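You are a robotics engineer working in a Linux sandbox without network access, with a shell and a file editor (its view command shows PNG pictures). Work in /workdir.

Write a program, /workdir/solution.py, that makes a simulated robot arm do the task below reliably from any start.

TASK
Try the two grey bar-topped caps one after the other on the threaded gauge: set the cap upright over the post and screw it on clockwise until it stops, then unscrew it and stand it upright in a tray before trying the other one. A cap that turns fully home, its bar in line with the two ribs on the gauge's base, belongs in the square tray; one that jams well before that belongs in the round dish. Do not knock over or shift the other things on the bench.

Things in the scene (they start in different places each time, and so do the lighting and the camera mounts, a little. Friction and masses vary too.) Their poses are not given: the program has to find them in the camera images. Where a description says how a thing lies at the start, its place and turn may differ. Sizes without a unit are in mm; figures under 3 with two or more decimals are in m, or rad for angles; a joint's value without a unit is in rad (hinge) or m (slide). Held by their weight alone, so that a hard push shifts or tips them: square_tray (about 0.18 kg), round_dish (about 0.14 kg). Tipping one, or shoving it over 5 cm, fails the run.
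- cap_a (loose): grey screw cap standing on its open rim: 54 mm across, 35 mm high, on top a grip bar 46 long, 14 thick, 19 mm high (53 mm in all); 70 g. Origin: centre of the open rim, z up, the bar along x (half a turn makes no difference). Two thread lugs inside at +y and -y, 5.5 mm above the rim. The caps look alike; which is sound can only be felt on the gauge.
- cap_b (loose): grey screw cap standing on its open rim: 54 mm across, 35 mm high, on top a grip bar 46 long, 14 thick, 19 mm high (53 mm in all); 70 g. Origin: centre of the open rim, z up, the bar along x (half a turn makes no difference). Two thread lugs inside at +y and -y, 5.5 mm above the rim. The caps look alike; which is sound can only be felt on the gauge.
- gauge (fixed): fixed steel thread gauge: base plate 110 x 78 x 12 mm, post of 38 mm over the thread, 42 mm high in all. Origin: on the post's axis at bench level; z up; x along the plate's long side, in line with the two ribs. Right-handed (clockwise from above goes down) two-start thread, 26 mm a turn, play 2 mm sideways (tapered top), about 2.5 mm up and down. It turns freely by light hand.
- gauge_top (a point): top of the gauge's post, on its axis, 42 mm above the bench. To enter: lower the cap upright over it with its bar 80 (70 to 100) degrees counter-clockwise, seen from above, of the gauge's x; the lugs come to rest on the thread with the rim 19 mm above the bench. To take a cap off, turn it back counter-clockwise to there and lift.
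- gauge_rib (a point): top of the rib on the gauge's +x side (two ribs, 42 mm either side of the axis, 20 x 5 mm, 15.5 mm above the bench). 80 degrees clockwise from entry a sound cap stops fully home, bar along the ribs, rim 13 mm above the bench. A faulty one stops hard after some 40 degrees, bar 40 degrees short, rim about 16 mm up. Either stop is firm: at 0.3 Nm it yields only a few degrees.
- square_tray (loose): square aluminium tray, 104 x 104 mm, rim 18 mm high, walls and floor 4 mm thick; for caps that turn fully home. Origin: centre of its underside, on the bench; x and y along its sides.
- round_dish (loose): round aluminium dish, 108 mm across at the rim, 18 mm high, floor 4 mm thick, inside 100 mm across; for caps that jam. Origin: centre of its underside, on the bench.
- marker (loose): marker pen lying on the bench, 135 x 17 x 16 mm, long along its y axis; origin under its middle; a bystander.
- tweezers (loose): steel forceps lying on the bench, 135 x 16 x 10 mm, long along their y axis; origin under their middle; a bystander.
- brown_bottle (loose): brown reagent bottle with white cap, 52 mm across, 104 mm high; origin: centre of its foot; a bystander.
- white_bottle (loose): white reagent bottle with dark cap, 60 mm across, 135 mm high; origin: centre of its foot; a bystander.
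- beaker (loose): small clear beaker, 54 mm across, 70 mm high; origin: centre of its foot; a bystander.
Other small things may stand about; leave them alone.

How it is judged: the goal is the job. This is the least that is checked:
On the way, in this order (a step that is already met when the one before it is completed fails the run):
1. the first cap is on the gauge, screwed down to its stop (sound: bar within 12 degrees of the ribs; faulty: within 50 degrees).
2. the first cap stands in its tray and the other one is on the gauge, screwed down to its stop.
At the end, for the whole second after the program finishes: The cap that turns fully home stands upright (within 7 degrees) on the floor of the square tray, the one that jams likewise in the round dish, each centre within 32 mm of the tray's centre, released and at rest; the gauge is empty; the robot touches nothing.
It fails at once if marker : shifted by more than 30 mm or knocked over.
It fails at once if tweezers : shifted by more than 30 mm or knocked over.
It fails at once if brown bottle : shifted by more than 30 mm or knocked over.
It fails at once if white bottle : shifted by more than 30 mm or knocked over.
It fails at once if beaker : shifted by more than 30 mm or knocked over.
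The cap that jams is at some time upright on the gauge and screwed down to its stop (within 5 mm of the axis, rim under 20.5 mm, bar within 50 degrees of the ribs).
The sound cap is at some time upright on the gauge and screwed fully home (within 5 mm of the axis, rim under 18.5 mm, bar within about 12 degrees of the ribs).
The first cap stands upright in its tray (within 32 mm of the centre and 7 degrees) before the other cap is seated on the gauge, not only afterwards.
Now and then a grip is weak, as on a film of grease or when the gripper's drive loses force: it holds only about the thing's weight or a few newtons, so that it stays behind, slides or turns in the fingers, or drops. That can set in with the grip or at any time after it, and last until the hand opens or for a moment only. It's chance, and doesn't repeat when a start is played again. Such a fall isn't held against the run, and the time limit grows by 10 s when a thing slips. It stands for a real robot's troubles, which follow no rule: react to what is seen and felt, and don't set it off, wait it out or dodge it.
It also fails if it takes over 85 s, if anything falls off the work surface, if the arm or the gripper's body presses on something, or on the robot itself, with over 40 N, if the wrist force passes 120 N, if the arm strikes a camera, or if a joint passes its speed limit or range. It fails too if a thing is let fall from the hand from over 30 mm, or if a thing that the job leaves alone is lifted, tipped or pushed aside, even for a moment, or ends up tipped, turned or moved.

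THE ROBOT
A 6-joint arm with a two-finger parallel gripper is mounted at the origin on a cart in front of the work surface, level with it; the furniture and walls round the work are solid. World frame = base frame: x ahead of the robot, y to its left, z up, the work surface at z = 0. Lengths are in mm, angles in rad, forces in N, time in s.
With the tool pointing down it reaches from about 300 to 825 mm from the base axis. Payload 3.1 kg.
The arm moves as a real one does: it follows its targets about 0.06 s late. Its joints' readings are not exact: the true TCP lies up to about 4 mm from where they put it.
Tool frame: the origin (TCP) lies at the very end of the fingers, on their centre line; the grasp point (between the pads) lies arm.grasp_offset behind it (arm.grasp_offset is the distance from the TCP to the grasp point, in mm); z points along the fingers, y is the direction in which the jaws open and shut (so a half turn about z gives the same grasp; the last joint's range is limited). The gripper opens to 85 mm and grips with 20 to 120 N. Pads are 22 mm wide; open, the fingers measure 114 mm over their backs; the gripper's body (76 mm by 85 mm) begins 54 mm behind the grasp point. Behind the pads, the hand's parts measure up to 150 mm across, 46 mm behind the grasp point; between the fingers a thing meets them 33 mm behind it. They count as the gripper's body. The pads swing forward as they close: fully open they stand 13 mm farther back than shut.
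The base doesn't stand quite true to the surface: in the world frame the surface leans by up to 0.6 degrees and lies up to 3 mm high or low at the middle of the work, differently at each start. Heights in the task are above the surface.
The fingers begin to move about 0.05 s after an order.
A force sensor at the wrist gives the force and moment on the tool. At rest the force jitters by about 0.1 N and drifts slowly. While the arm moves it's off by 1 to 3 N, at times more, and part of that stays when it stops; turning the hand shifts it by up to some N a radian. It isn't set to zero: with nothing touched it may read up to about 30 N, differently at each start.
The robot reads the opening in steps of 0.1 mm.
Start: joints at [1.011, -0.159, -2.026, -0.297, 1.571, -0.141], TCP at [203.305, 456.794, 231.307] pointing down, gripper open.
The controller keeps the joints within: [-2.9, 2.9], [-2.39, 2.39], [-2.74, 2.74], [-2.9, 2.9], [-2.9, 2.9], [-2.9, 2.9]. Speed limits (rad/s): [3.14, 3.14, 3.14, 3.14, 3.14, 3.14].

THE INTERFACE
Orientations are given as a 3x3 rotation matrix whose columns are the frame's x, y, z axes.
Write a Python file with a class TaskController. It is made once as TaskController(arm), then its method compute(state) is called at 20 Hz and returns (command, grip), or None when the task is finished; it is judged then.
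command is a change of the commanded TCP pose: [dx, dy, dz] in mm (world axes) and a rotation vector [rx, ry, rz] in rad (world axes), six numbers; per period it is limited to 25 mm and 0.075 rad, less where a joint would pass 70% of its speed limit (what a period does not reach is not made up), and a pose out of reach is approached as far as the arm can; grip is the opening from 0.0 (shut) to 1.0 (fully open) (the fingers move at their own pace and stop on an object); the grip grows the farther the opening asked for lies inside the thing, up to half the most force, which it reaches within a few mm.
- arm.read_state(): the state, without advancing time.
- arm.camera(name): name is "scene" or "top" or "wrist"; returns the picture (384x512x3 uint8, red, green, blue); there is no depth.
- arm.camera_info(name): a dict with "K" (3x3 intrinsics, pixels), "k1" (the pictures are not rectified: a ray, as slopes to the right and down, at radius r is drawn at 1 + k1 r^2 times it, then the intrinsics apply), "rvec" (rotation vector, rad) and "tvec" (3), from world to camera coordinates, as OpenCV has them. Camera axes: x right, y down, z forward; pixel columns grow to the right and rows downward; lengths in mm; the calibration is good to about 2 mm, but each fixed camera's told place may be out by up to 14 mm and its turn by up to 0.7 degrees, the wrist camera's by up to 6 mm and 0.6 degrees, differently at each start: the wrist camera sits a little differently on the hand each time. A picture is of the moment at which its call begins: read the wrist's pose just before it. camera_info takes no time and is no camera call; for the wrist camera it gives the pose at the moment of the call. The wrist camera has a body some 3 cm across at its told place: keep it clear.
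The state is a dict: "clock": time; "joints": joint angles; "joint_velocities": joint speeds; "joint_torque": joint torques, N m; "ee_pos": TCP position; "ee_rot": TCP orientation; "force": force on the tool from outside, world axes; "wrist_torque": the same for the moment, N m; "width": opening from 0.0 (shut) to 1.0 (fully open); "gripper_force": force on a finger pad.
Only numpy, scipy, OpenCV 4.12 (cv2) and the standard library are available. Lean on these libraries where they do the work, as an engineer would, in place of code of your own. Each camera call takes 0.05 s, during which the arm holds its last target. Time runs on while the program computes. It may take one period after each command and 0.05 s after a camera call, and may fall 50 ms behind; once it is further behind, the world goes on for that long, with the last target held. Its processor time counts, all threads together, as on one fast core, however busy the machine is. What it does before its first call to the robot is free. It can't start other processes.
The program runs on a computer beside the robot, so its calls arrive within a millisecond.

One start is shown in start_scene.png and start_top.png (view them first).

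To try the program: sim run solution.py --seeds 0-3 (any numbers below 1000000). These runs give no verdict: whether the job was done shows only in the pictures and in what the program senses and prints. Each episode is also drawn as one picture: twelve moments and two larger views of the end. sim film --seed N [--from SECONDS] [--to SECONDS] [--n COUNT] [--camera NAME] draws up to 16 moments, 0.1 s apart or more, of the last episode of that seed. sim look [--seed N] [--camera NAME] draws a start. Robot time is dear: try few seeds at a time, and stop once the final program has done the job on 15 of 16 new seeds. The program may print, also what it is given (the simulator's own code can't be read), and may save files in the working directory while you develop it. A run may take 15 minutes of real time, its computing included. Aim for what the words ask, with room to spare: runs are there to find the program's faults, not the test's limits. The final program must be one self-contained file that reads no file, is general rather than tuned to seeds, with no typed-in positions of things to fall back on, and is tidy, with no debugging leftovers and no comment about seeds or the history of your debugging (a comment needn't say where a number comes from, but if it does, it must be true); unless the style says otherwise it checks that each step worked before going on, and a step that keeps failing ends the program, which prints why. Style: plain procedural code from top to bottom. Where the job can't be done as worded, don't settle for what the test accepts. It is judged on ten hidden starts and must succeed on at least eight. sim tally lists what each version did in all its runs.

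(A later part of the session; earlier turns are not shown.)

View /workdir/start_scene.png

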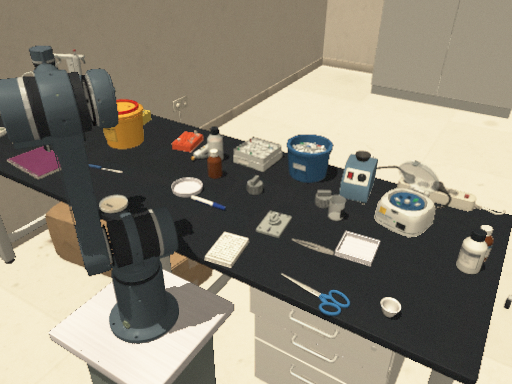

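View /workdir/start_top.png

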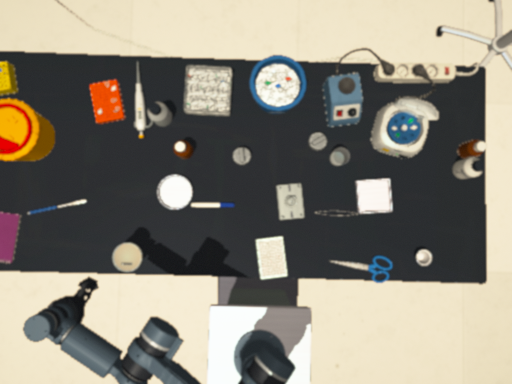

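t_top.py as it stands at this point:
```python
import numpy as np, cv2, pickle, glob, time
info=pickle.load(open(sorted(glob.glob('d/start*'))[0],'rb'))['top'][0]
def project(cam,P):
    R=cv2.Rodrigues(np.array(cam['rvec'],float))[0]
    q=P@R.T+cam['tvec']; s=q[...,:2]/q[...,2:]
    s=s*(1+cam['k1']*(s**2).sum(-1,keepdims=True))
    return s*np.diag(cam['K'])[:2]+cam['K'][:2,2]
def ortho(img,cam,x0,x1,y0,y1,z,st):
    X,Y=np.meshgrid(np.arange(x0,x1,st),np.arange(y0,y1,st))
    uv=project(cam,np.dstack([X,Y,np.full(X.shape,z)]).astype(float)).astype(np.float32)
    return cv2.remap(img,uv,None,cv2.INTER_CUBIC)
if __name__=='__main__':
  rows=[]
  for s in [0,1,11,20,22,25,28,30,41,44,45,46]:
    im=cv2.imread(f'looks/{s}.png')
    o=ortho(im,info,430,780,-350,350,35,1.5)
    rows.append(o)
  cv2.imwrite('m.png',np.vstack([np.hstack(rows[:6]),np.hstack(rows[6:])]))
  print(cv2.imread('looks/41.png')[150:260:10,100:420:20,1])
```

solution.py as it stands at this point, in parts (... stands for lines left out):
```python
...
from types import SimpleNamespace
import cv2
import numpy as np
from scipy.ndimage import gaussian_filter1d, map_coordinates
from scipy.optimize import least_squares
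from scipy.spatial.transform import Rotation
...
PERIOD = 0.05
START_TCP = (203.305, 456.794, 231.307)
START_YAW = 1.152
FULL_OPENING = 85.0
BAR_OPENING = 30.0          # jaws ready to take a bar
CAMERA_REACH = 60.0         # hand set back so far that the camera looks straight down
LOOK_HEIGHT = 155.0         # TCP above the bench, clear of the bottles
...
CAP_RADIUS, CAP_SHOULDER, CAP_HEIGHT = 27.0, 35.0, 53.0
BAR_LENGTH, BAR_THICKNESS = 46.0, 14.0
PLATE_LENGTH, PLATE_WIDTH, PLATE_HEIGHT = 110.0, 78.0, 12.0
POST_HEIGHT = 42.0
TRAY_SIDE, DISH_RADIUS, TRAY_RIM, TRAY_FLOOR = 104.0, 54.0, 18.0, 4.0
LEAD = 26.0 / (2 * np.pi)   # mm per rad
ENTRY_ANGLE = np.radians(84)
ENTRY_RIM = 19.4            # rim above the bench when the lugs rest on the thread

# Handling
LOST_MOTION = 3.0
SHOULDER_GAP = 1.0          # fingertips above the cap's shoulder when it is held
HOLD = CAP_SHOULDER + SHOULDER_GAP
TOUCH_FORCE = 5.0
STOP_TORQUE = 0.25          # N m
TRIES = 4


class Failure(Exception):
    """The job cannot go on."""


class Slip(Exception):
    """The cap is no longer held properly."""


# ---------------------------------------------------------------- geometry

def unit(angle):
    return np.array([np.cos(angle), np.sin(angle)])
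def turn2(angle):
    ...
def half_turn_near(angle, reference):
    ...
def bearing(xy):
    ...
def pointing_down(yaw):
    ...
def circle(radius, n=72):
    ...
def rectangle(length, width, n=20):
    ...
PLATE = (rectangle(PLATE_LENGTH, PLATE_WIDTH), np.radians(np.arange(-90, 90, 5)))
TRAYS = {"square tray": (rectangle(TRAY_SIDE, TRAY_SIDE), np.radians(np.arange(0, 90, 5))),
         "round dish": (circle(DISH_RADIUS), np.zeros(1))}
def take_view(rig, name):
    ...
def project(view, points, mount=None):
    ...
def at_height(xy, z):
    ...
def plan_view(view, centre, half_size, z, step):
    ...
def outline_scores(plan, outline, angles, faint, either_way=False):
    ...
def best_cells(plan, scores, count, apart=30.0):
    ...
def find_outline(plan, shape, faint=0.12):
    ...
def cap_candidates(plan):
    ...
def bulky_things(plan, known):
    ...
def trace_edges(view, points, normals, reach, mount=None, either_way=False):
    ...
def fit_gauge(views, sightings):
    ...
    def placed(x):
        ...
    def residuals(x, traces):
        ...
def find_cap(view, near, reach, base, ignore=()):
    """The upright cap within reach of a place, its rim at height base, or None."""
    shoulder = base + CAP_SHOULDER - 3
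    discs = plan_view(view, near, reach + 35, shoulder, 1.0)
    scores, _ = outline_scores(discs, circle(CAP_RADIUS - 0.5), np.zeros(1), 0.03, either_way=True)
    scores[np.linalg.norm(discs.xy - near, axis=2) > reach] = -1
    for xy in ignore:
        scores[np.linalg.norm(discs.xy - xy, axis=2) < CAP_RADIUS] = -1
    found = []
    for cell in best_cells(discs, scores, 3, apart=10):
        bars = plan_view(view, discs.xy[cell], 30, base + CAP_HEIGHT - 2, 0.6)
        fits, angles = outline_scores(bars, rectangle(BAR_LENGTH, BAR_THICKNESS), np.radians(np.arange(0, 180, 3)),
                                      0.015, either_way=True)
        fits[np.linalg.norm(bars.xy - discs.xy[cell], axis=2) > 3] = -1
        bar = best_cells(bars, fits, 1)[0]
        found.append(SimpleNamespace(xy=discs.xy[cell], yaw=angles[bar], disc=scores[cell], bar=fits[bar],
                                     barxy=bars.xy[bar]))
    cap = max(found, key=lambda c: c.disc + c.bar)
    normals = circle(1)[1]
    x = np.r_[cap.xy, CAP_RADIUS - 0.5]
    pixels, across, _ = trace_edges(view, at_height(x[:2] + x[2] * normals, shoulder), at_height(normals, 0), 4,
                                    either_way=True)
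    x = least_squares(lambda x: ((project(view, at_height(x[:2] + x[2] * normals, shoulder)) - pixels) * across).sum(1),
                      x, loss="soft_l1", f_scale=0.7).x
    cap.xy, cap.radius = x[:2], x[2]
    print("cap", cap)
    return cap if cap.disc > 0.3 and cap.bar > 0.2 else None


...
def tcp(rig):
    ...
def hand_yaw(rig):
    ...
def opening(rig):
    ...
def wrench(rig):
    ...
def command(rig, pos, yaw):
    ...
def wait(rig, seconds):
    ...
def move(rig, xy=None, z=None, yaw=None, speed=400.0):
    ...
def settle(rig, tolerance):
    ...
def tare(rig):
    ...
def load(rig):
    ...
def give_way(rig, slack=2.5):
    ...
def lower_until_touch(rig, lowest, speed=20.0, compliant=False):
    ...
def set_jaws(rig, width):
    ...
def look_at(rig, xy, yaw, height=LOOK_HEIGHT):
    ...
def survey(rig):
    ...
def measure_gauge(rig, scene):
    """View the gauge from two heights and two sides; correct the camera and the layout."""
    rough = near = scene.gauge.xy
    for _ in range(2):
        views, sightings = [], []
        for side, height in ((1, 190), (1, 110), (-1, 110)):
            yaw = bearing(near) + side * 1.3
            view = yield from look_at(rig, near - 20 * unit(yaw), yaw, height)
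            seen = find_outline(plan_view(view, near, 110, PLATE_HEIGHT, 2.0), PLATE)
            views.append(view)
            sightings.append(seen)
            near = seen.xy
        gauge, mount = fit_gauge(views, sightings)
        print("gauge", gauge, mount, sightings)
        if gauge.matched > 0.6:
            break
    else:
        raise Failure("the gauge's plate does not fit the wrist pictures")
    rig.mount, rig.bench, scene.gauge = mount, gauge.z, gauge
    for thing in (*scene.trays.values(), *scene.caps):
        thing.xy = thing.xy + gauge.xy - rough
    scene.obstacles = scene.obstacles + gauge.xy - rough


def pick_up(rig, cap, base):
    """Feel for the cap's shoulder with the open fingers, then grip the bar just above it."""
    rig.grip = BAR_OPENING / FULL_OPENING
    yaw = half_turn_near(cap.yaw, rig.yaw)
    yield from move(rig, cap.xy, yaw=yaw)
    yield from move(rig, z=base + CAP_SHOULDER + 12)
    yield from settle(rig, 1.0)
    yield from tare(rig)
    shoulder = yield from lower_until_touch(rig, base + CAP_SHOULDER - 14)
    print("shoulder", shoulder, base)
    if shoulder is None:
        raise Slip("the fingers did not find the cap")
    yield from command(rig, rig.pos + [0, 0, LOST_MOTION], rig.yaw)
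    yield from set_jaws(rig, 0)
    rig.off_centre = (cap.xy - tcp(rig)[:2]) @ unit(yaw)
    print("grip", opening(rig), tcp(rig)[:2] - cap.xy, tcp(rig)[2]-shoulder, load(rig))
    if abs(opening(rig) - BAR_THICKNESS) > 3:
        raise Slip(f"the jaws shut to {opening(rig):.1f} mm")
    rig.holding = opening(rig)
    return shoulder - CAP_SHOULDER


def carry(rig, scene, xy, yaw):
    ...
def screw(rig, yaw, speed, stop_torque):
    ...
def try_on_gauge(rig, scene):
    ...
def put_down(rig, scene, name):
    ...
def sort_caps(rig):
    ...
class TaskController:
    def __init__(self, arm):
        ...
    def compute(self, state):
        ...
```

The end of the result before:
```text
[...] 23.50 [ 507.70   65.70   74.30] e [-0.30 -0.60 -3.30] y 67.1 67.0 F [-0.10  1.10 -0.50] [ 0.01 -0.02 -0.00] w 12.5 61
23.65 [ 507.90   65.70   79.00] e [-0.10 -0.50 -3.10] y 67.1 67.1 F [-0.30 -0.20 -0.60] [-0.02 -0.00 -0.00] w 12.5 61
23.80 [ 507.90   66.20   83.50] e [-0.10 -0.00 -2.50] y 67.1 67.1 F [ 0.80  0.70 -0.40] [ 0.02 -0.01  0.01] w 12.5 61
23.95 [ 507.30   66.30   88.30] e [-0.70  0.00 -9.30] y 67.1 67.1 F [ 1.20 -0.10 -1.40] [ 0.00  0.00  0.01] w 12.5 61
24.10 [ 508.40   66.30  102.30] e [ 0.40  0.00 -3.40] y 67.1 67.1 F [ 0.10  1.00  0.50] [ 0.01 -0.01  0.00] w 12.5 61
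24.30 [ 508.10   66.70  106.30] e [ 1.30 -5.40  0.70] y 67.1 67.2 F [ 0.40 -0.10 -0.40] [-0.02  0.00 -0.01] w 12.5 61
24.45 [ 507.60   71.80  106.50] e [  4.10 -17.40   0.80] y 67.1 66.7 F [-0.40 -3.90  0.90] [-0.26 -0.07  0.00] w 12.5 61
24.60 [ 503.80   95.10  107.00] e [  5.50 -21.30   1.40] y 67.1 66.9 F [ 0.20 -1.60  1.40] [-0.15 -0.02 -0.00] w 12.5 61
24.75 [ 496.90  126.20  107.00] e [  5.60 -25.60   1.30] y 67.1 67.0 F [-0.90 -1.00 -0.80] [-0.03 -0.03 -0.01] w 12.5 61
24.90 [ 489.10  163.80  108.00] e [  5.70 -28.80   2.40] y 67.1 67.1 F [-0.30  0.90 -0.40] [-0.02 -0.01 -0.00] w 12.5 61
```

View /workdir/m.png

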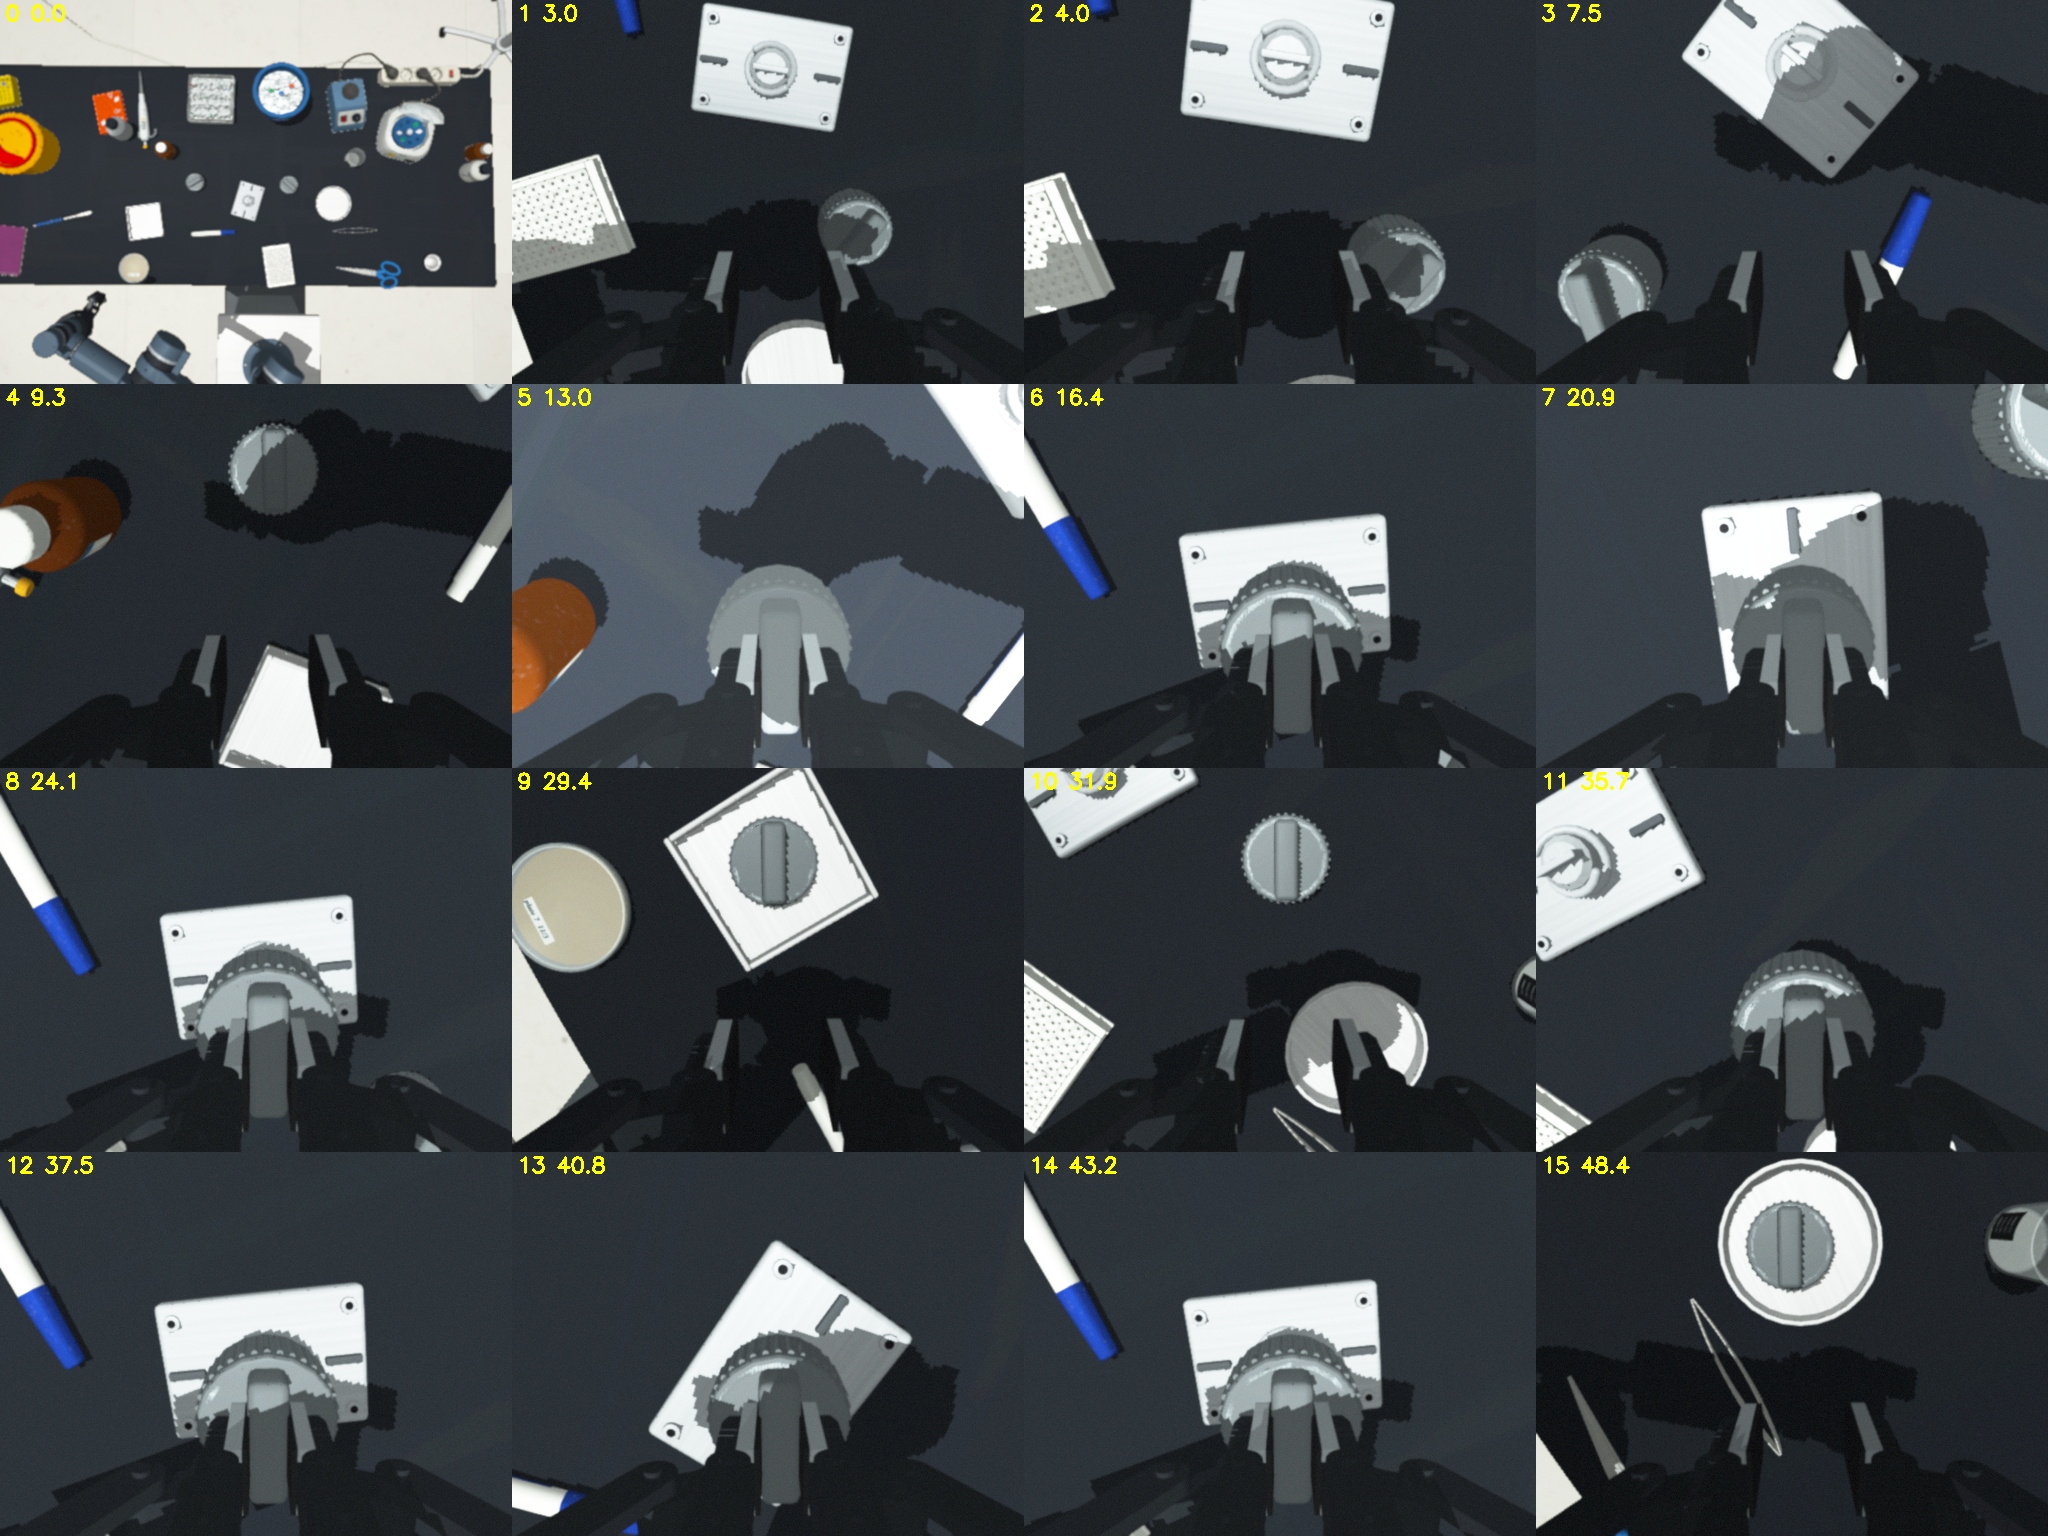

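```bash
cd /workdir; for s in $(seq 48 119); do f=$(sim look --seed $s --camera top | awk '{print $2}'); mv $f looks/$s.png; done; cat > t_clear.py <<'E'
from solution import *
import pickle,glob
info=pickle.load(open(sorted(glob.glob('d/start*'))[0],'rb'))['top'][0]
class A:
    def camera_info(s,n): return info
    def camera(s,n): return s.im
a=A();rig=SimpleNamespace(arm=a,mount=None);out=[];gy=[]
for s in range(120):
    a.im=cv2.imread(f'looks/{s}.png')[...,::-1].copy()
    sc=survey(rig);gy.append(np.degrees(sc.gauge.yaw))
    m=min(t.score for t in [sc.gauge,*sc.trays.values()]);mar=sc.caps[1].score-sc.caps[2].score
    if m<.76 or mar<.08: print('weak',s,m,[round(float(c.score),2) for c in sc.caps],sc.caps[2].xy)
    plan=plan_view(take_view(rig,'top'),(540,0),(290,560),18,2.5);im=plan.image.copy()
    ij=np.rint((sc.obstacles-plan.xy[0,0])/2.5).astype(int);im[ij[:,1],ij[:,0],0]=255
    for c in sc.caps[:2]:
        q=(sc.obstacles-c.xy)@turn2(c.yaw);k=abs(q[:,0])<22
        d=abs(q[k,1]).min() if k.any() else 999
        p=tuple(np.rint((c.xy-plan.xy[0,0])/2.5).astype(int).tolist());e=unit(c.yaw+np.pi/2)*67/2.5
        im2=cv2.line(im.copy(),tuple((p+e).astype(int).tolist()),tuple((p-e).astype(int).tolist()),(0,255,0),1)
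        out.append((d,s,cv2.putText(cv2.resize(cv2.getRectSubPix(im2,(110,110),p),None,fx=2.5,fy=2.5),f'{s} {d:.0f} x{c.xy[0]:.0f}',(3,20),0,.7,(255,255,0),2)))
out.sort(key=lambda o:o[0]);print([(o[1],round(o[0])) for o in out[:30]],min(gy),max(gy))
cv2.imwrite('m.png',np.vstack([np.hstack([o[2] for o in out[r*6:r*6+6]]) for r in range(4)])[...,::-1])
E
python3 t_clear.py
```

View /workdir/m.png

```text
weak 1 0.86778456 [1.1, 1.05, 1.03, 0.95, 0.83, 0.74] [725.   82.5]
weak 5 0.9079405 [1.16, 1.15, 1.07, 0.91, 0.8, 0.75] [ 342.5 -482.5]
weak 6 0.88118666 [1.24, 1.11, 1.05, 0.96, 0.78, 0.73] [ 335.  -472.5]
weak 11 0.8140594 [1.22, 1.07, 1.04, 0.96, 0.94, 0.71] [642.5 -95. ]
weak 14 0.81448686 [1.21, 1.17, 1.1, 0.94, 0.87, 0.79] [ 330.  -502.5]
weak 18 0.899523 [1.2, 1.15, 1.07, 0.93, 0.77, 0.72] [ 340.  -497.5]
weak 24 0.86783254 [1.21, 1.08, 1.08, 0.91, 0.8, 0.75] [610. 220.]
weak 25 0.8763426 [1.15, 1.08, 1.06, 0.97, 0.9, 0.69] [ 335.  -462.5]
weak 28 0.82168335 [1.19, 1.12, 1.07, 0.99, 0.79, 0.72] [ 347.5 -475. ]
weak 31 0.9010118 [1.21, 1.15, 1.08, 0.93, 0.77, 0.73] [ 337.5 -472.5]
weak 35 0.82487726 [1.23, 1.12, 1.07, 0.9, 0.78, 0.72] [ 327.5 -482.5]
weak 44 0.8542038 [1.21, 1.07, 1.01, 0.96, 0.86, 0.77] [682.5 147.5]
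weak 46 0.87741053 [1.21, 1.13, 1.08, 0.95, 0.79, 0.69] [ 355.  -507.5]
weak 52 0.8687788 [1.2, 1.16, 1.13, 0.92, 0.82, 0.74] [ 335. -480.]
weak 54 0.8604414 [1.14, 1.01, 1.0, 0.92, 0.77, 0.7] [675. -50.]
weak 55 0.8557628 [1.2, 1.07, 1.04, 0.88, 0.8, 0.78] [660.   22.5]
weak 63 0.8770492 [1.15, 1.11, 1.05, 0.85, 0.83, 0.77] [ 327.5 -495. ]
weak 68 0.87548244 [1.22, 1.07, 1.07, 0.96, 0.88, 0.76] [ 537.5 -140. ]
weak 73 0.8945872 [1.23, 1.05, 1.04, 0.94, 0.78, 0.71] [ 670. -220.]
weak 75 0.8774296 [1.23, 1.03, 0.99, 0.94, 0.78, 0.73] [557.5 232.5]
weak 76 0.8607651 [1.19, 1.06, 1.04, 0.96, 0.82, 0.73] [ 347.5 -495. ]
weak 81 0.89141524 [1.2, 1.05, 1.02, 0.93, 0.76, 0.72] [ 355.  -487.5]
weak 82 0.8732717 [1.19, 1.07, 1.07, 0.9, 0.79, 0.73] [637.5 -50. ]
weak 83 0.8264874 [1.09, 1.05, 1.03, 0.84, 0.78, 0.7] [ 350. -505.]
weak 85 0.8564322 [1.12, 1.12, 1.07, 0.87, 0.77, 0.77] [ 337.5 -485. ]
weak 88 0.8583722 [1.11, 1.07, 1.02, 0.87, 0.81, 0.79] [692.5  55. ]
weak 89 0.8689025 [1.21, 1.14, 1.07, 0.95, 0.79, 0.7] [ 325.  -477.5]
weak 90 0.755825 [1.23, 1.13, 1.07, 0.86, 0.83, 0.77] [ 327.5 -467.5]
weak 92 0.8999804 [1.21, 1.01, 0.99, 0.96, 0.77, 0.68] [670. 155.]
weak 93 0.88561267 [1.21, 1.1, 1.05, 0.91, 0.78, 0.73] [ 325. -495.]
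weak 97 0.8320256 [1.21, 1.17, 1.12, 0.95, 0.91, 0.71] [ 315. -470.]
weak 101 0.88573277 [1.18, 1.1, 1.05, 0.98, 0.78, 0.7] [ 317.5 -465. ]
weak 104 0.8138664 [1.22, 1.04, 1.02, 0.87, 0.86, 0.79] [ 342.5 -512.5]
weak 111 0.804965 [1.21, 1.1, 1.07, 0.96, 0.92, 0.77] [ 330.  -517.5]
weak 112 0.864746 [1.24, 1.11, 1.03, 0.95, 0.78, 0.73] [ 325. -510.]
[(18, 46), (20, 52), (30, 52), (70, 53), (32, 53), (28, 55), (19, 58), (87, 60), (31, 60), (43, 60), (78, 60), (3, 61), (58, 64), (83, 65), (22, 66), (105, 67), (8, 68), (119, 69), (66, 70), (36, 72), (57, 73), (9, 75), (44, 75), (95, 75), (73, 77), (15, 78), (105, 78), (64, 80), (37, 83), (10, 84)] -20.0 40.0
```

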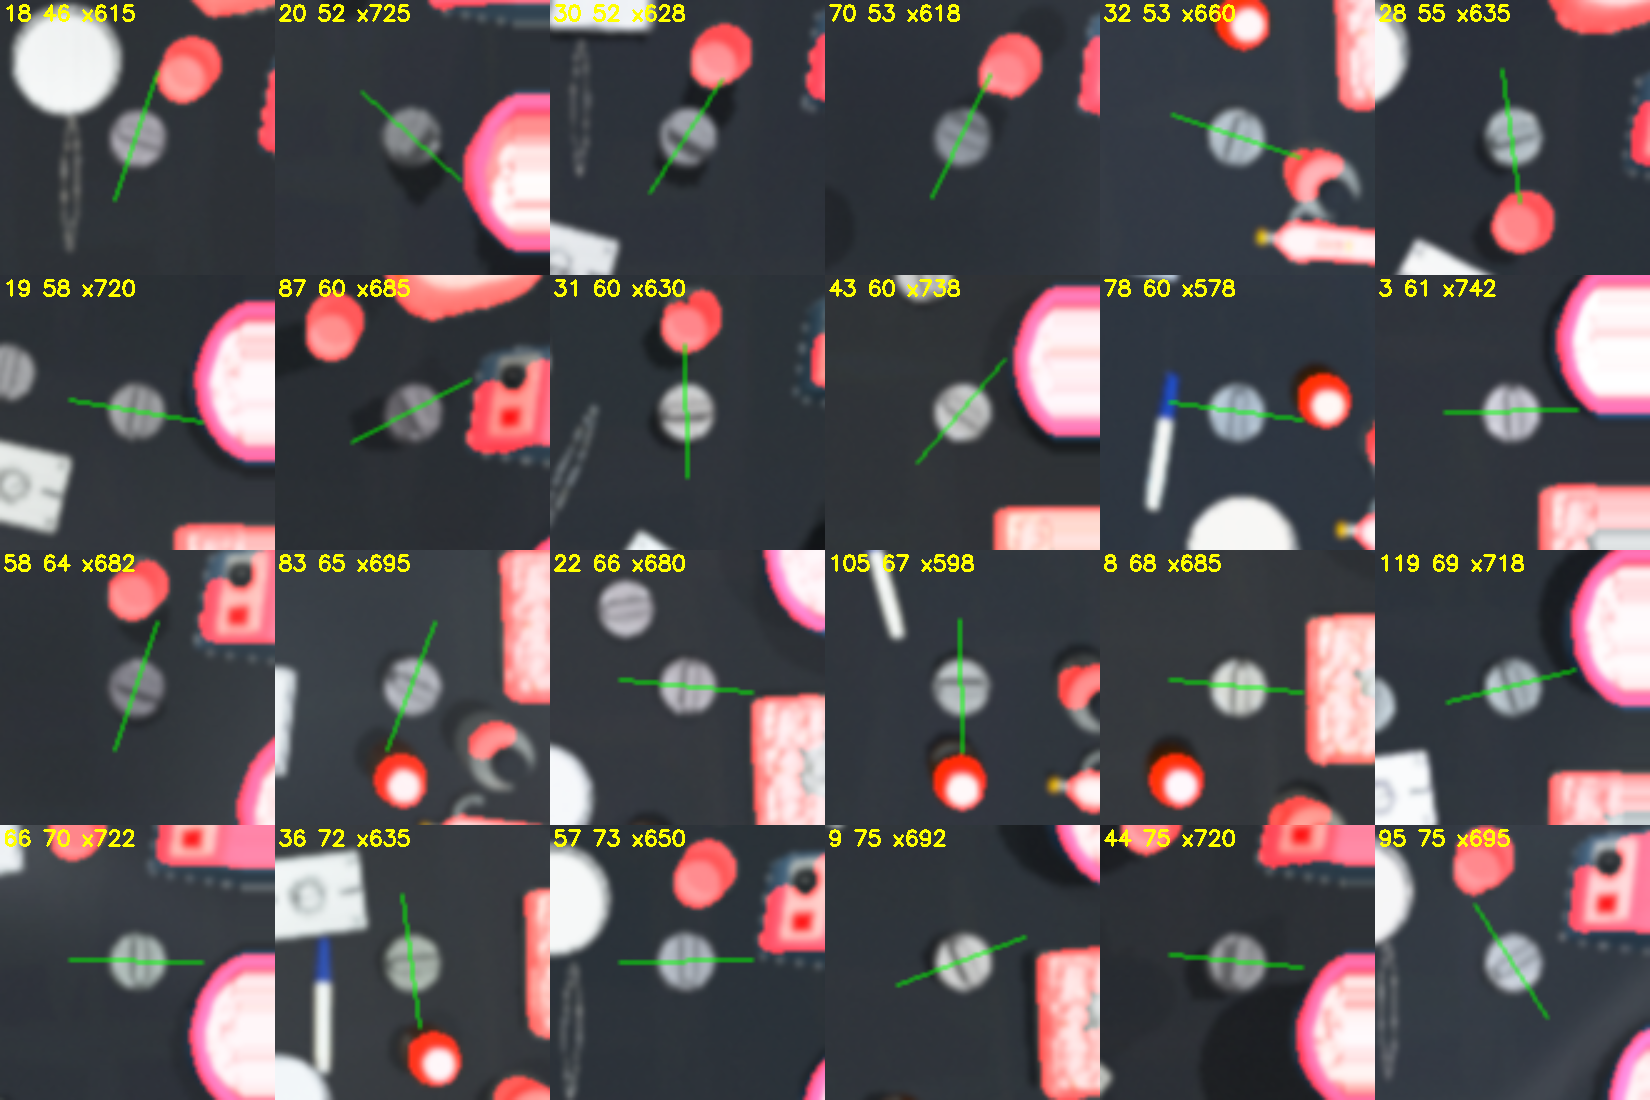

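```bash
cd /workdir; python3 - <<'E'
s=open('solution.py').read()
a=s.index('def pick_up');b=s.index('class TaskController')
s=s[:a]+'''def support(rig, scene, xy):
    """What a cap at this place stands on, and about how high its rim is."""
    if np.linalg.norm(xy - scene.gauge.xy) < 6:
        return "gauge", rig.bench + ENTRY_RIM - 3
    for name, tray in scene.trays.items():
        if np.linalg.norm(xy - tray.xy) < 32:
            return name, rig.bench + TRAY_FLOOR
    return "bench", rig.bench


def locate_cap(rig, scene, near, yaw, reach, others):
    """Find a cap with the wrist camera, looking again if it was not straight below; or None."""
    for _ in range(3):
        base = support(rig, scene, near)[1]
        view = yield from look_at(rig, near, yaw)
        cap = find_cap(view, near, reach, base, others)
        if cap is None or (np.linalg.norm(cap.xy - near) < 15 and support(rig, scene, cap.xy)[1] == base):
            break
        near, reach = cap.xy, 25
    return cap


def pick_up(rig, scene, cap):
    """Feel for the cap's shoulder with the open fingers, then grip the bar. Returns the rim's height."""
    place, base = support(rig, scene, cap.xy)
    middle = scene.home + ENTRY_ANGLE / 2 if place == "gauge" else np.clip(rig.yaw, *(bearing(cap.xy) + [-0.6, 0.6]))
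    yaw = half_turn_near(cap.yaw, middle)
    yield from move(rig, cap.xy, yaw=yaw)
    yield from move(rig, z=base + CAP_SHOULDER + 12)
    yield from settle(rig, 1.0)
    yield from tare(rig)
    shoulder = yield from lower_until_touch(rig, base + CAP_SHOULDER - 14)
    if shoulder is None:
        raise Mishap("the fingers did not meet the cap")
    yield from command(rig, rig.pos + [0, 0, LOST_MOTION], rig.yaw)
    yield from set_jaws(rig, 0)
    print("grip", rig.state["clock"], place, shoulder - CAP_SHOULDER - base, opening(rig), rig.state["gripper_force"], tcp(rig)[:2] - cap.xy)
    if abs(opening(rig) - BAR_THICKNESS) > 3:
        raise Mishap(f"the jaws shut to {opening(rig):.1f} mm, not on the bar")
    rig.holding = opening(rig)
    rig.off_centre = (cap.xy - tcp(rig)[:2]) @ unit(yaw)
    return shoulder - CAP_SHOULDER


def carry(rig, scene, xy, yaw):
    """Take the held cap to above a place, as low as the things on the way allow."""
    way = np.linspace(rig.pos[:2], xy, 40)
    blocked = any(np.any(np.linalg.norm(scene.obstacles - point, axis=1) < CAP_RADIUS + 15) for point in way)
    print("carry", blocked)
    yield from move(rig, z=rig.bench + HOLD + (LOOK_HEIGHT if blocked else CAP_HEIGHT + 14))
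    take_view(rig, "wrist")
    yield from move(rig, xy - rig.off_centre * unit(yaw), yaw=yaw, speed=300)


def set_on_gauge(rig, scene):
    """Lower the held cap over the post; True if it comes to rest on the thread."""
    yield from carry(rig, scene, scene.gauge.xy, scene.home + ENTRY_ANGLE)
    yield from move(rig, z=rig.bench + HOLD + POST_HEIGHT + 10)
    yield from settle(rig, 0.6)
    yield from tare(rig)
    take_view(rig, "wrist")
    seat = rig.bench + HOLD + ENTRY_RIM
    height = yield from lower_until_touch(rig, seat - 12, compliant=True)
    print("seat", rig.state["clock"], height and height - seat)
    return height is not None and abs(height - seat) < 6


def screw(rig, yaw, speed, stop_torque):
    """Turn along the thread to a yaw; True if a stop comes first."""
    direction = np.sign(yaw - rig.yaw)
    while direction * (yaw - rig.yaw) > 1e-6:
        turn = direction * min(speed * PERIOD, abs(yaw - rig.yaw))
        yield from command(rig, rig.pos + give_way(rig) + [0, 0, LEAD * turn], rig.yaw + turn)
        if -direction * load(rig)[5] > stop_torque:
            return True
    return False


def screw_to_stop(rig, scene):
    """Screw the cap down, slowly where a stop may come, and name the tray it belongs in."""
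    for degrees, speed in ((47, 0.7), (30, 0.3), (7, 0.7), (-15, 0.3)):
        yaw = scene.home + np.radians(degrees)
        while rig.yaw > yaw + 1e-6:
            if not (yield from screw(rig, yaw, speed, STOP_TORQUE)):
                break
            yield from wait(rig, 0.3)
            if load(rig)[5] > STOP_TORQUE:
                short = np.degrees(hand_yaw(rig) - scene.home)
                print(f"The cap stops {short:.0f} degrees short of the ribs.", rig.state["clock"], load(rig))
                if abs(short) < 10:
                    return "square tray"
                if 25 < short < 50:
                    return "round dish"
                return None
    return None


def take_off_gauge(rig, scene):
    """Unscrew the held cap to the entry angle and lift it clear of the post."""
    yield from screw(rig, rig.yaw + 0.07, 0.7, np.inf)
    yield from command(rig, rig.pos + [0, 0, LOST_MOTION], rig.yaw)
    if (yield from screw(rig, scene.home + ENTRY_ANGLE, 0.9, 0.6)):
        raise Mishap("the cap binds while it is unscrewed")
    yield from wait(rig, 0.15)
    while rig.pos[2] < rig.bench + HOLD + POST_HEIGHT + 3:
        yield from command(rig, np.r_[rig.pos[:2] + give_way(rig)[:2], rig.pos[2] + 1.5], rig.yaw)
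        if load(rig)[2] < -20:
            raise Mishap("the cap does not come off the post")


def put_down(rig, scene, xy):
    """Stand the held cap at a place and let go once it is borne."""
    base = support(rig, scene, xy)[1]
    yield from carry(rig, scene, xy, np.clip(rig.yaw, *(bearing(xy) + [-1.5, 1.5])))
    yield from move(rig, z=base + HOLD + 18)
    yield from wait(rig, 0.2)
    yield from tare(rig)
    height = yield from lower_until_touch(rig, base + HOLD - 16, speed=25)
    print("floor", rig.state["clock"], height and height - base - HOLD)
    if height is None:
        raise Mishap("nothing bears the cap")
    yield from command(rig, rig.pos + [0, 0, LOST_MOTION], rig.yaw)
    yield from set_jaws(rig, BAR_OPENING)


def stands_in_tray(rig, scene, name, others):
    """Check by eye that the cap just let go stands well inside the tray."""
    tray = scene.trays[name]
    view = yield from look_at(rig, tray.xy, rig.yaw)
    seen = find_outline(plan_view(view, tray.xy, 90, rig.bench + TRAY_RIM, 2.0), TRAYS[name])
    if seen.score > 0.5:
        tray.xy = seen.xy
    cap = find_cap(view, tray.xy, 40, rig.bench + TRAY_FLOOR, others)
    print(name, seen.score, cap and cap.xy - tray.xy)
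    return cap is not None and np.linalg.norm(cap.xy - tray.xy) < 24


def sort_cap(rig, scene, cap, others, free_trays):
    """Try one cap and stand it in its tray, taking it up again wherever a mishap leaves it."""
    origin, tray = cap.xy, None
    for attempt in range(TRIES):
        try:
            if attempt:
                near = tcp(rig)[:2] if rig.pos[2] < rig.bench + LOOK_HEIGHT - 1 or rig.holding else cap.xy
                yield from set_jaws(rig, BAR_OPENING)
                cap = yield from locate_cap(rig, scene, near, rig.yaw, 90, others)
                if cap is None:
                    raise Failure("the cap is not to be seen standing upright")
            on_gauge = support(rig, scene, cap.xy)[0] == "gauge"
            rim = yield from pick_up(rig, scene, cap)
            if attempt == 0:
                rig.bench = rim
            if tray is None:
                if on_gauge or (yield from set_on_gauge(rig, scene)):
                    on_gauge = True
                    tray = yield from screw_to_stop(rig, scene)
                    tray = tray if tray in free_trays else None
            if on_gauge:
                yield from take_off_gauge(rig, scene)
            if tray is None:
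                yield from put_down(rig, scene, origin)
                raise Mishap("the trial on the gauge gave no clear result")
            yield from put_down(rig, scene, scene.trays[tray].xy)
            if (yield from stands_in_tray(rig, scene, tray, others)):
                return tray
            cap.xy = scene.trays[tray].xy
            raise Mishap(f"the cap does not stand in the {tray}")
        except Mishap as reason:
            print(f"At {rig.state['clock']:.1f} s: {reason}.")
    raise Failure(f"a cap is not sorted after {TRIES} tries")


def sort_caps(rig):
    scene = survey(rig)
    yield from measure_gauge(rig, scene)
    scene.home = half_turn_near(scene.gauge.yaw, bearing(scene.gauge.xy) - ENTRY_ANGLE / 2)
    free_trays = set(TRAYS)
    for n, rough in enumerate(scene.caps):
        others = [cap.xy for cap in scene.caps[n + 1:2]] + [scene.trays[name].xy for name in set(TRAYS) - free_trays]
        cap = yield from locate_cap(rig, scene, rough.xy, half_turn_near(rough.yaw, bearing(rough.xy)), 30, others)
        if cap is not None:
            tray = yield from sort_cap(rig, scene, cap, others, free_trays)
            print(f"It stands in the {tray}.")
            free_trays.remove(tray)
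        if not free_trays:
            return
    raise Failure("two caps were not found")


'''+s[b:]
s=s.replace('Slip','Mishap').replace('"""The cap is no longer held properly."""','"""A step went wrong; the cap has to be found and gripped anew."""')
s=s.replace("near - 20 * unit(yaw)","near + 27 * unit(yaw)").replace("STOP_TORQUE = 0.25","STOP_TORQUE = 0.20")
s=s.replace('print("gauge", gauge, mount, sightings)','print("gauge", gauge.xy, round(gauge.z,1), gauge.matched, mount)')
s=s.replace('print("cap", cap)','print("cap", cap.xy, np.array([cap.disc, cap.bar, cap.radius]), cap.barxy - cap.xy)')
s=s.replace("(bearing(cap.xy) + [-0.6, 0.6])","(bearing(cap.xy) + np.array([-0.6, 0.6]))").replace("(bearing(xy) + [-1.5, 1.5])","(bearing(xy) + np.array([-1.5, 1.5]))")
open('solution.py','w').write(s)
E
cat solution.py wrap.py > dev.py; sim run dev.py --seeds 18-20; sim run dev.py --seeds 32
```

```text
seed 18: ran (54.56 s, 1.76 s of it while the program computed)
  peaks (forces smoothed over 0.04 s; joint_speed as a share of its limit): {'wrist_N': 8.74, 'joint_speed': 0.44}
  printed:
    TAG 1634
    gauge [469.29 115.21] 1.6 1.025 [-2.91 -2.66 -0.3  -0.    0.   -0.  ]
    cap [ 598.73 -211.45] [ 0.8   0.75 26.97] [-1.14  0.85]
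    grip 13.1917 bench -0.7560963645441552 12.485245901639344 62.289623877295526 [0.01 0.71]
    carry False
    seat 18.7417 -1.1880422329513323
    The cap stops -2 degrees short of the ribs. 22.1417 [-1.55 -1.18  4.61 -0.26  0.42  0.36]
    carry False
    floor 28.2417 0.539730705567024
    cap [560.31 361.  ] [ 0.75  0.87 27.27] [-1.02 -0.49]
    square tray 0.8029047 [ 4.02 -1.71]
    It stands in the square tray.
    cap [556.32  12.61] [ 0.75  0.71 27.27] [-0.13  1.3 ]
    grip 36.9667 bench 0.19713351540194424 12.485245901639344 61.46766543388367 [-0.7 -0.4]
    carry False
    seat 42.9167 -1.2136764903210917
    The cap stops 37 degrees short of the ribs. 44.7667 [-1.42 -1.24  4.62 -0.36  0.35  0.37]
    carry False
    floor 50.9667 -0.587276044953839
    cap [ 531.19 -286.82] [ 0.69  0.78 26.83] [-0.9  -0.67]
    round dish 0.86929905 [3.9  4.47]
    It stands in the round dish.
seed 19: stopped at 10.54 s: the arm or the gripper's body pressed on something with over 40 N (gripper body on bucket_c14) (10.54 s, 0.93 s of it while the program computed)
  peaks (forces smoothed over 0.04 s; joint_speed as a share of its limit): {'wrist_N': 39.59, 'joint_speed': 0.44}
  printed:
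    TAG 8798
    gauge [583.01  72.09] -3.9 1.0291666666666666 [ 0.99 -2.65 -0.21 -0.01  0.01 -0.  ]
    cap [704.85  -3.35] [ 0.76  0.78 26.24] [-0.94 -0.77]
seed 20: stopped at 35.08 s: the arm or the gripper's body pressed on something with over 40 N (gripper body on bucket_c4) (35.08 s, 1.59 s of it while the program computed)
  peaks (forces smoothed over 0.04 s; joint_speed as a share of its limit): {'wrist_N': 72.78, 'joint_speed': 0.45}
  printed:
    TAG 1699
    gauge [492.3 -56.5] -0.1 1.0291666666666666 [-1.09  2.3   0.24  0.01  0.    0.  ]
    cap [588.61 123.15] [ 0.84  0.68 27.19] [-1.51 -0.75]
    grip 13.975 bench -0.5764717556889773 12.485245901639344 60.81868529319763 [-0.82  2.56]
    carry False
    seat 19.025 -0.11553992444496686
    The cap stops -2 degrees short of the ribs. 22.375 [0.41 0.79 2.35 0.05 0.18 0.28]
    carry False
    floor 28.225 1.761078068764327
    cap [ 481.16 -272.38] [ 0.67  0.81 27.19] [ 0.34 -1.52]
    square tray 0.87056637 [ 0.86 -2.88]
    It stands in the square tray.
    cap [704.67 -70.22] [ 0.88  0.66 27.22] [-0.47 -0.38]
seed 18 drawn, picture: /workdir/pics/film_11_18.png
seed 19 drawn, picture: /workdir/pics/film_11_19.png
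seed 20 drawn, picture: /workdir/pics/film_11_20.png
3 run
seed 32: ran (52.93 s, 1.82 s of it while the program computed)
  peaks (forces smoothed over 0.04 s; joint_speed as a share of its limit): {'wrist_N': 10.12, 'joint_speed': 0.44}
  printed:
    TAG 3562
    gauge [511.03 -19.61] 0.1 1.0291666666666666 [-2.4   1.79  0.21  0.    0.01 -0.  ]
    cap [649.07 287.3 ] [ 0.75  0.72 26.88] [-0.55  0.79]
    grip 15.0083 bench 0.5003439058743949 12.485245901639344 62.26880646459904 [ 0.82 -0.41]
    carry True
    seat 20.7083 -0.9248308049590293
    The cap stops 37 degrees short of the ribs. 22.5583 [-0.94  0.22  3.1  -0.08  0.06  0.35]
    carry False
    floor 28.6083 -0.32986526542981665
    cap [ 519.99 -395.06] [ 0.75  0.77 27.11] [1.44 1.55]
    round dish 0.81349355 [ 3.96 -2.95]
    It stands in the round dish.
    cap [629.36 -31.31] [ 0.75  0.71 27.08] [ 0.06 -0.4 ]
    grip 35.8167 bench 0.16428443252085856 12.485245901639344 61.23220703098923 [-0.36  0.37]
    carry False
    seat 39.7167 -0.8100563130534653
    The cap stops -2 degrees short of the ribs. 43.1167 [-1.99  0.21  3.03 -0.11  0.23  0.36]
    carry False
    floor 49.3167 -0.5946008428797711
    cap [421.5  222.01] [ 0.77  0.8  27.13] [-0.27  1.68]
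    square tray 0.7458966 [ 0.47 -0.88]
    It stands in the square tray.
seed 32 drawn, picture: /workdir/pics/film_12_32.png
1 run
```

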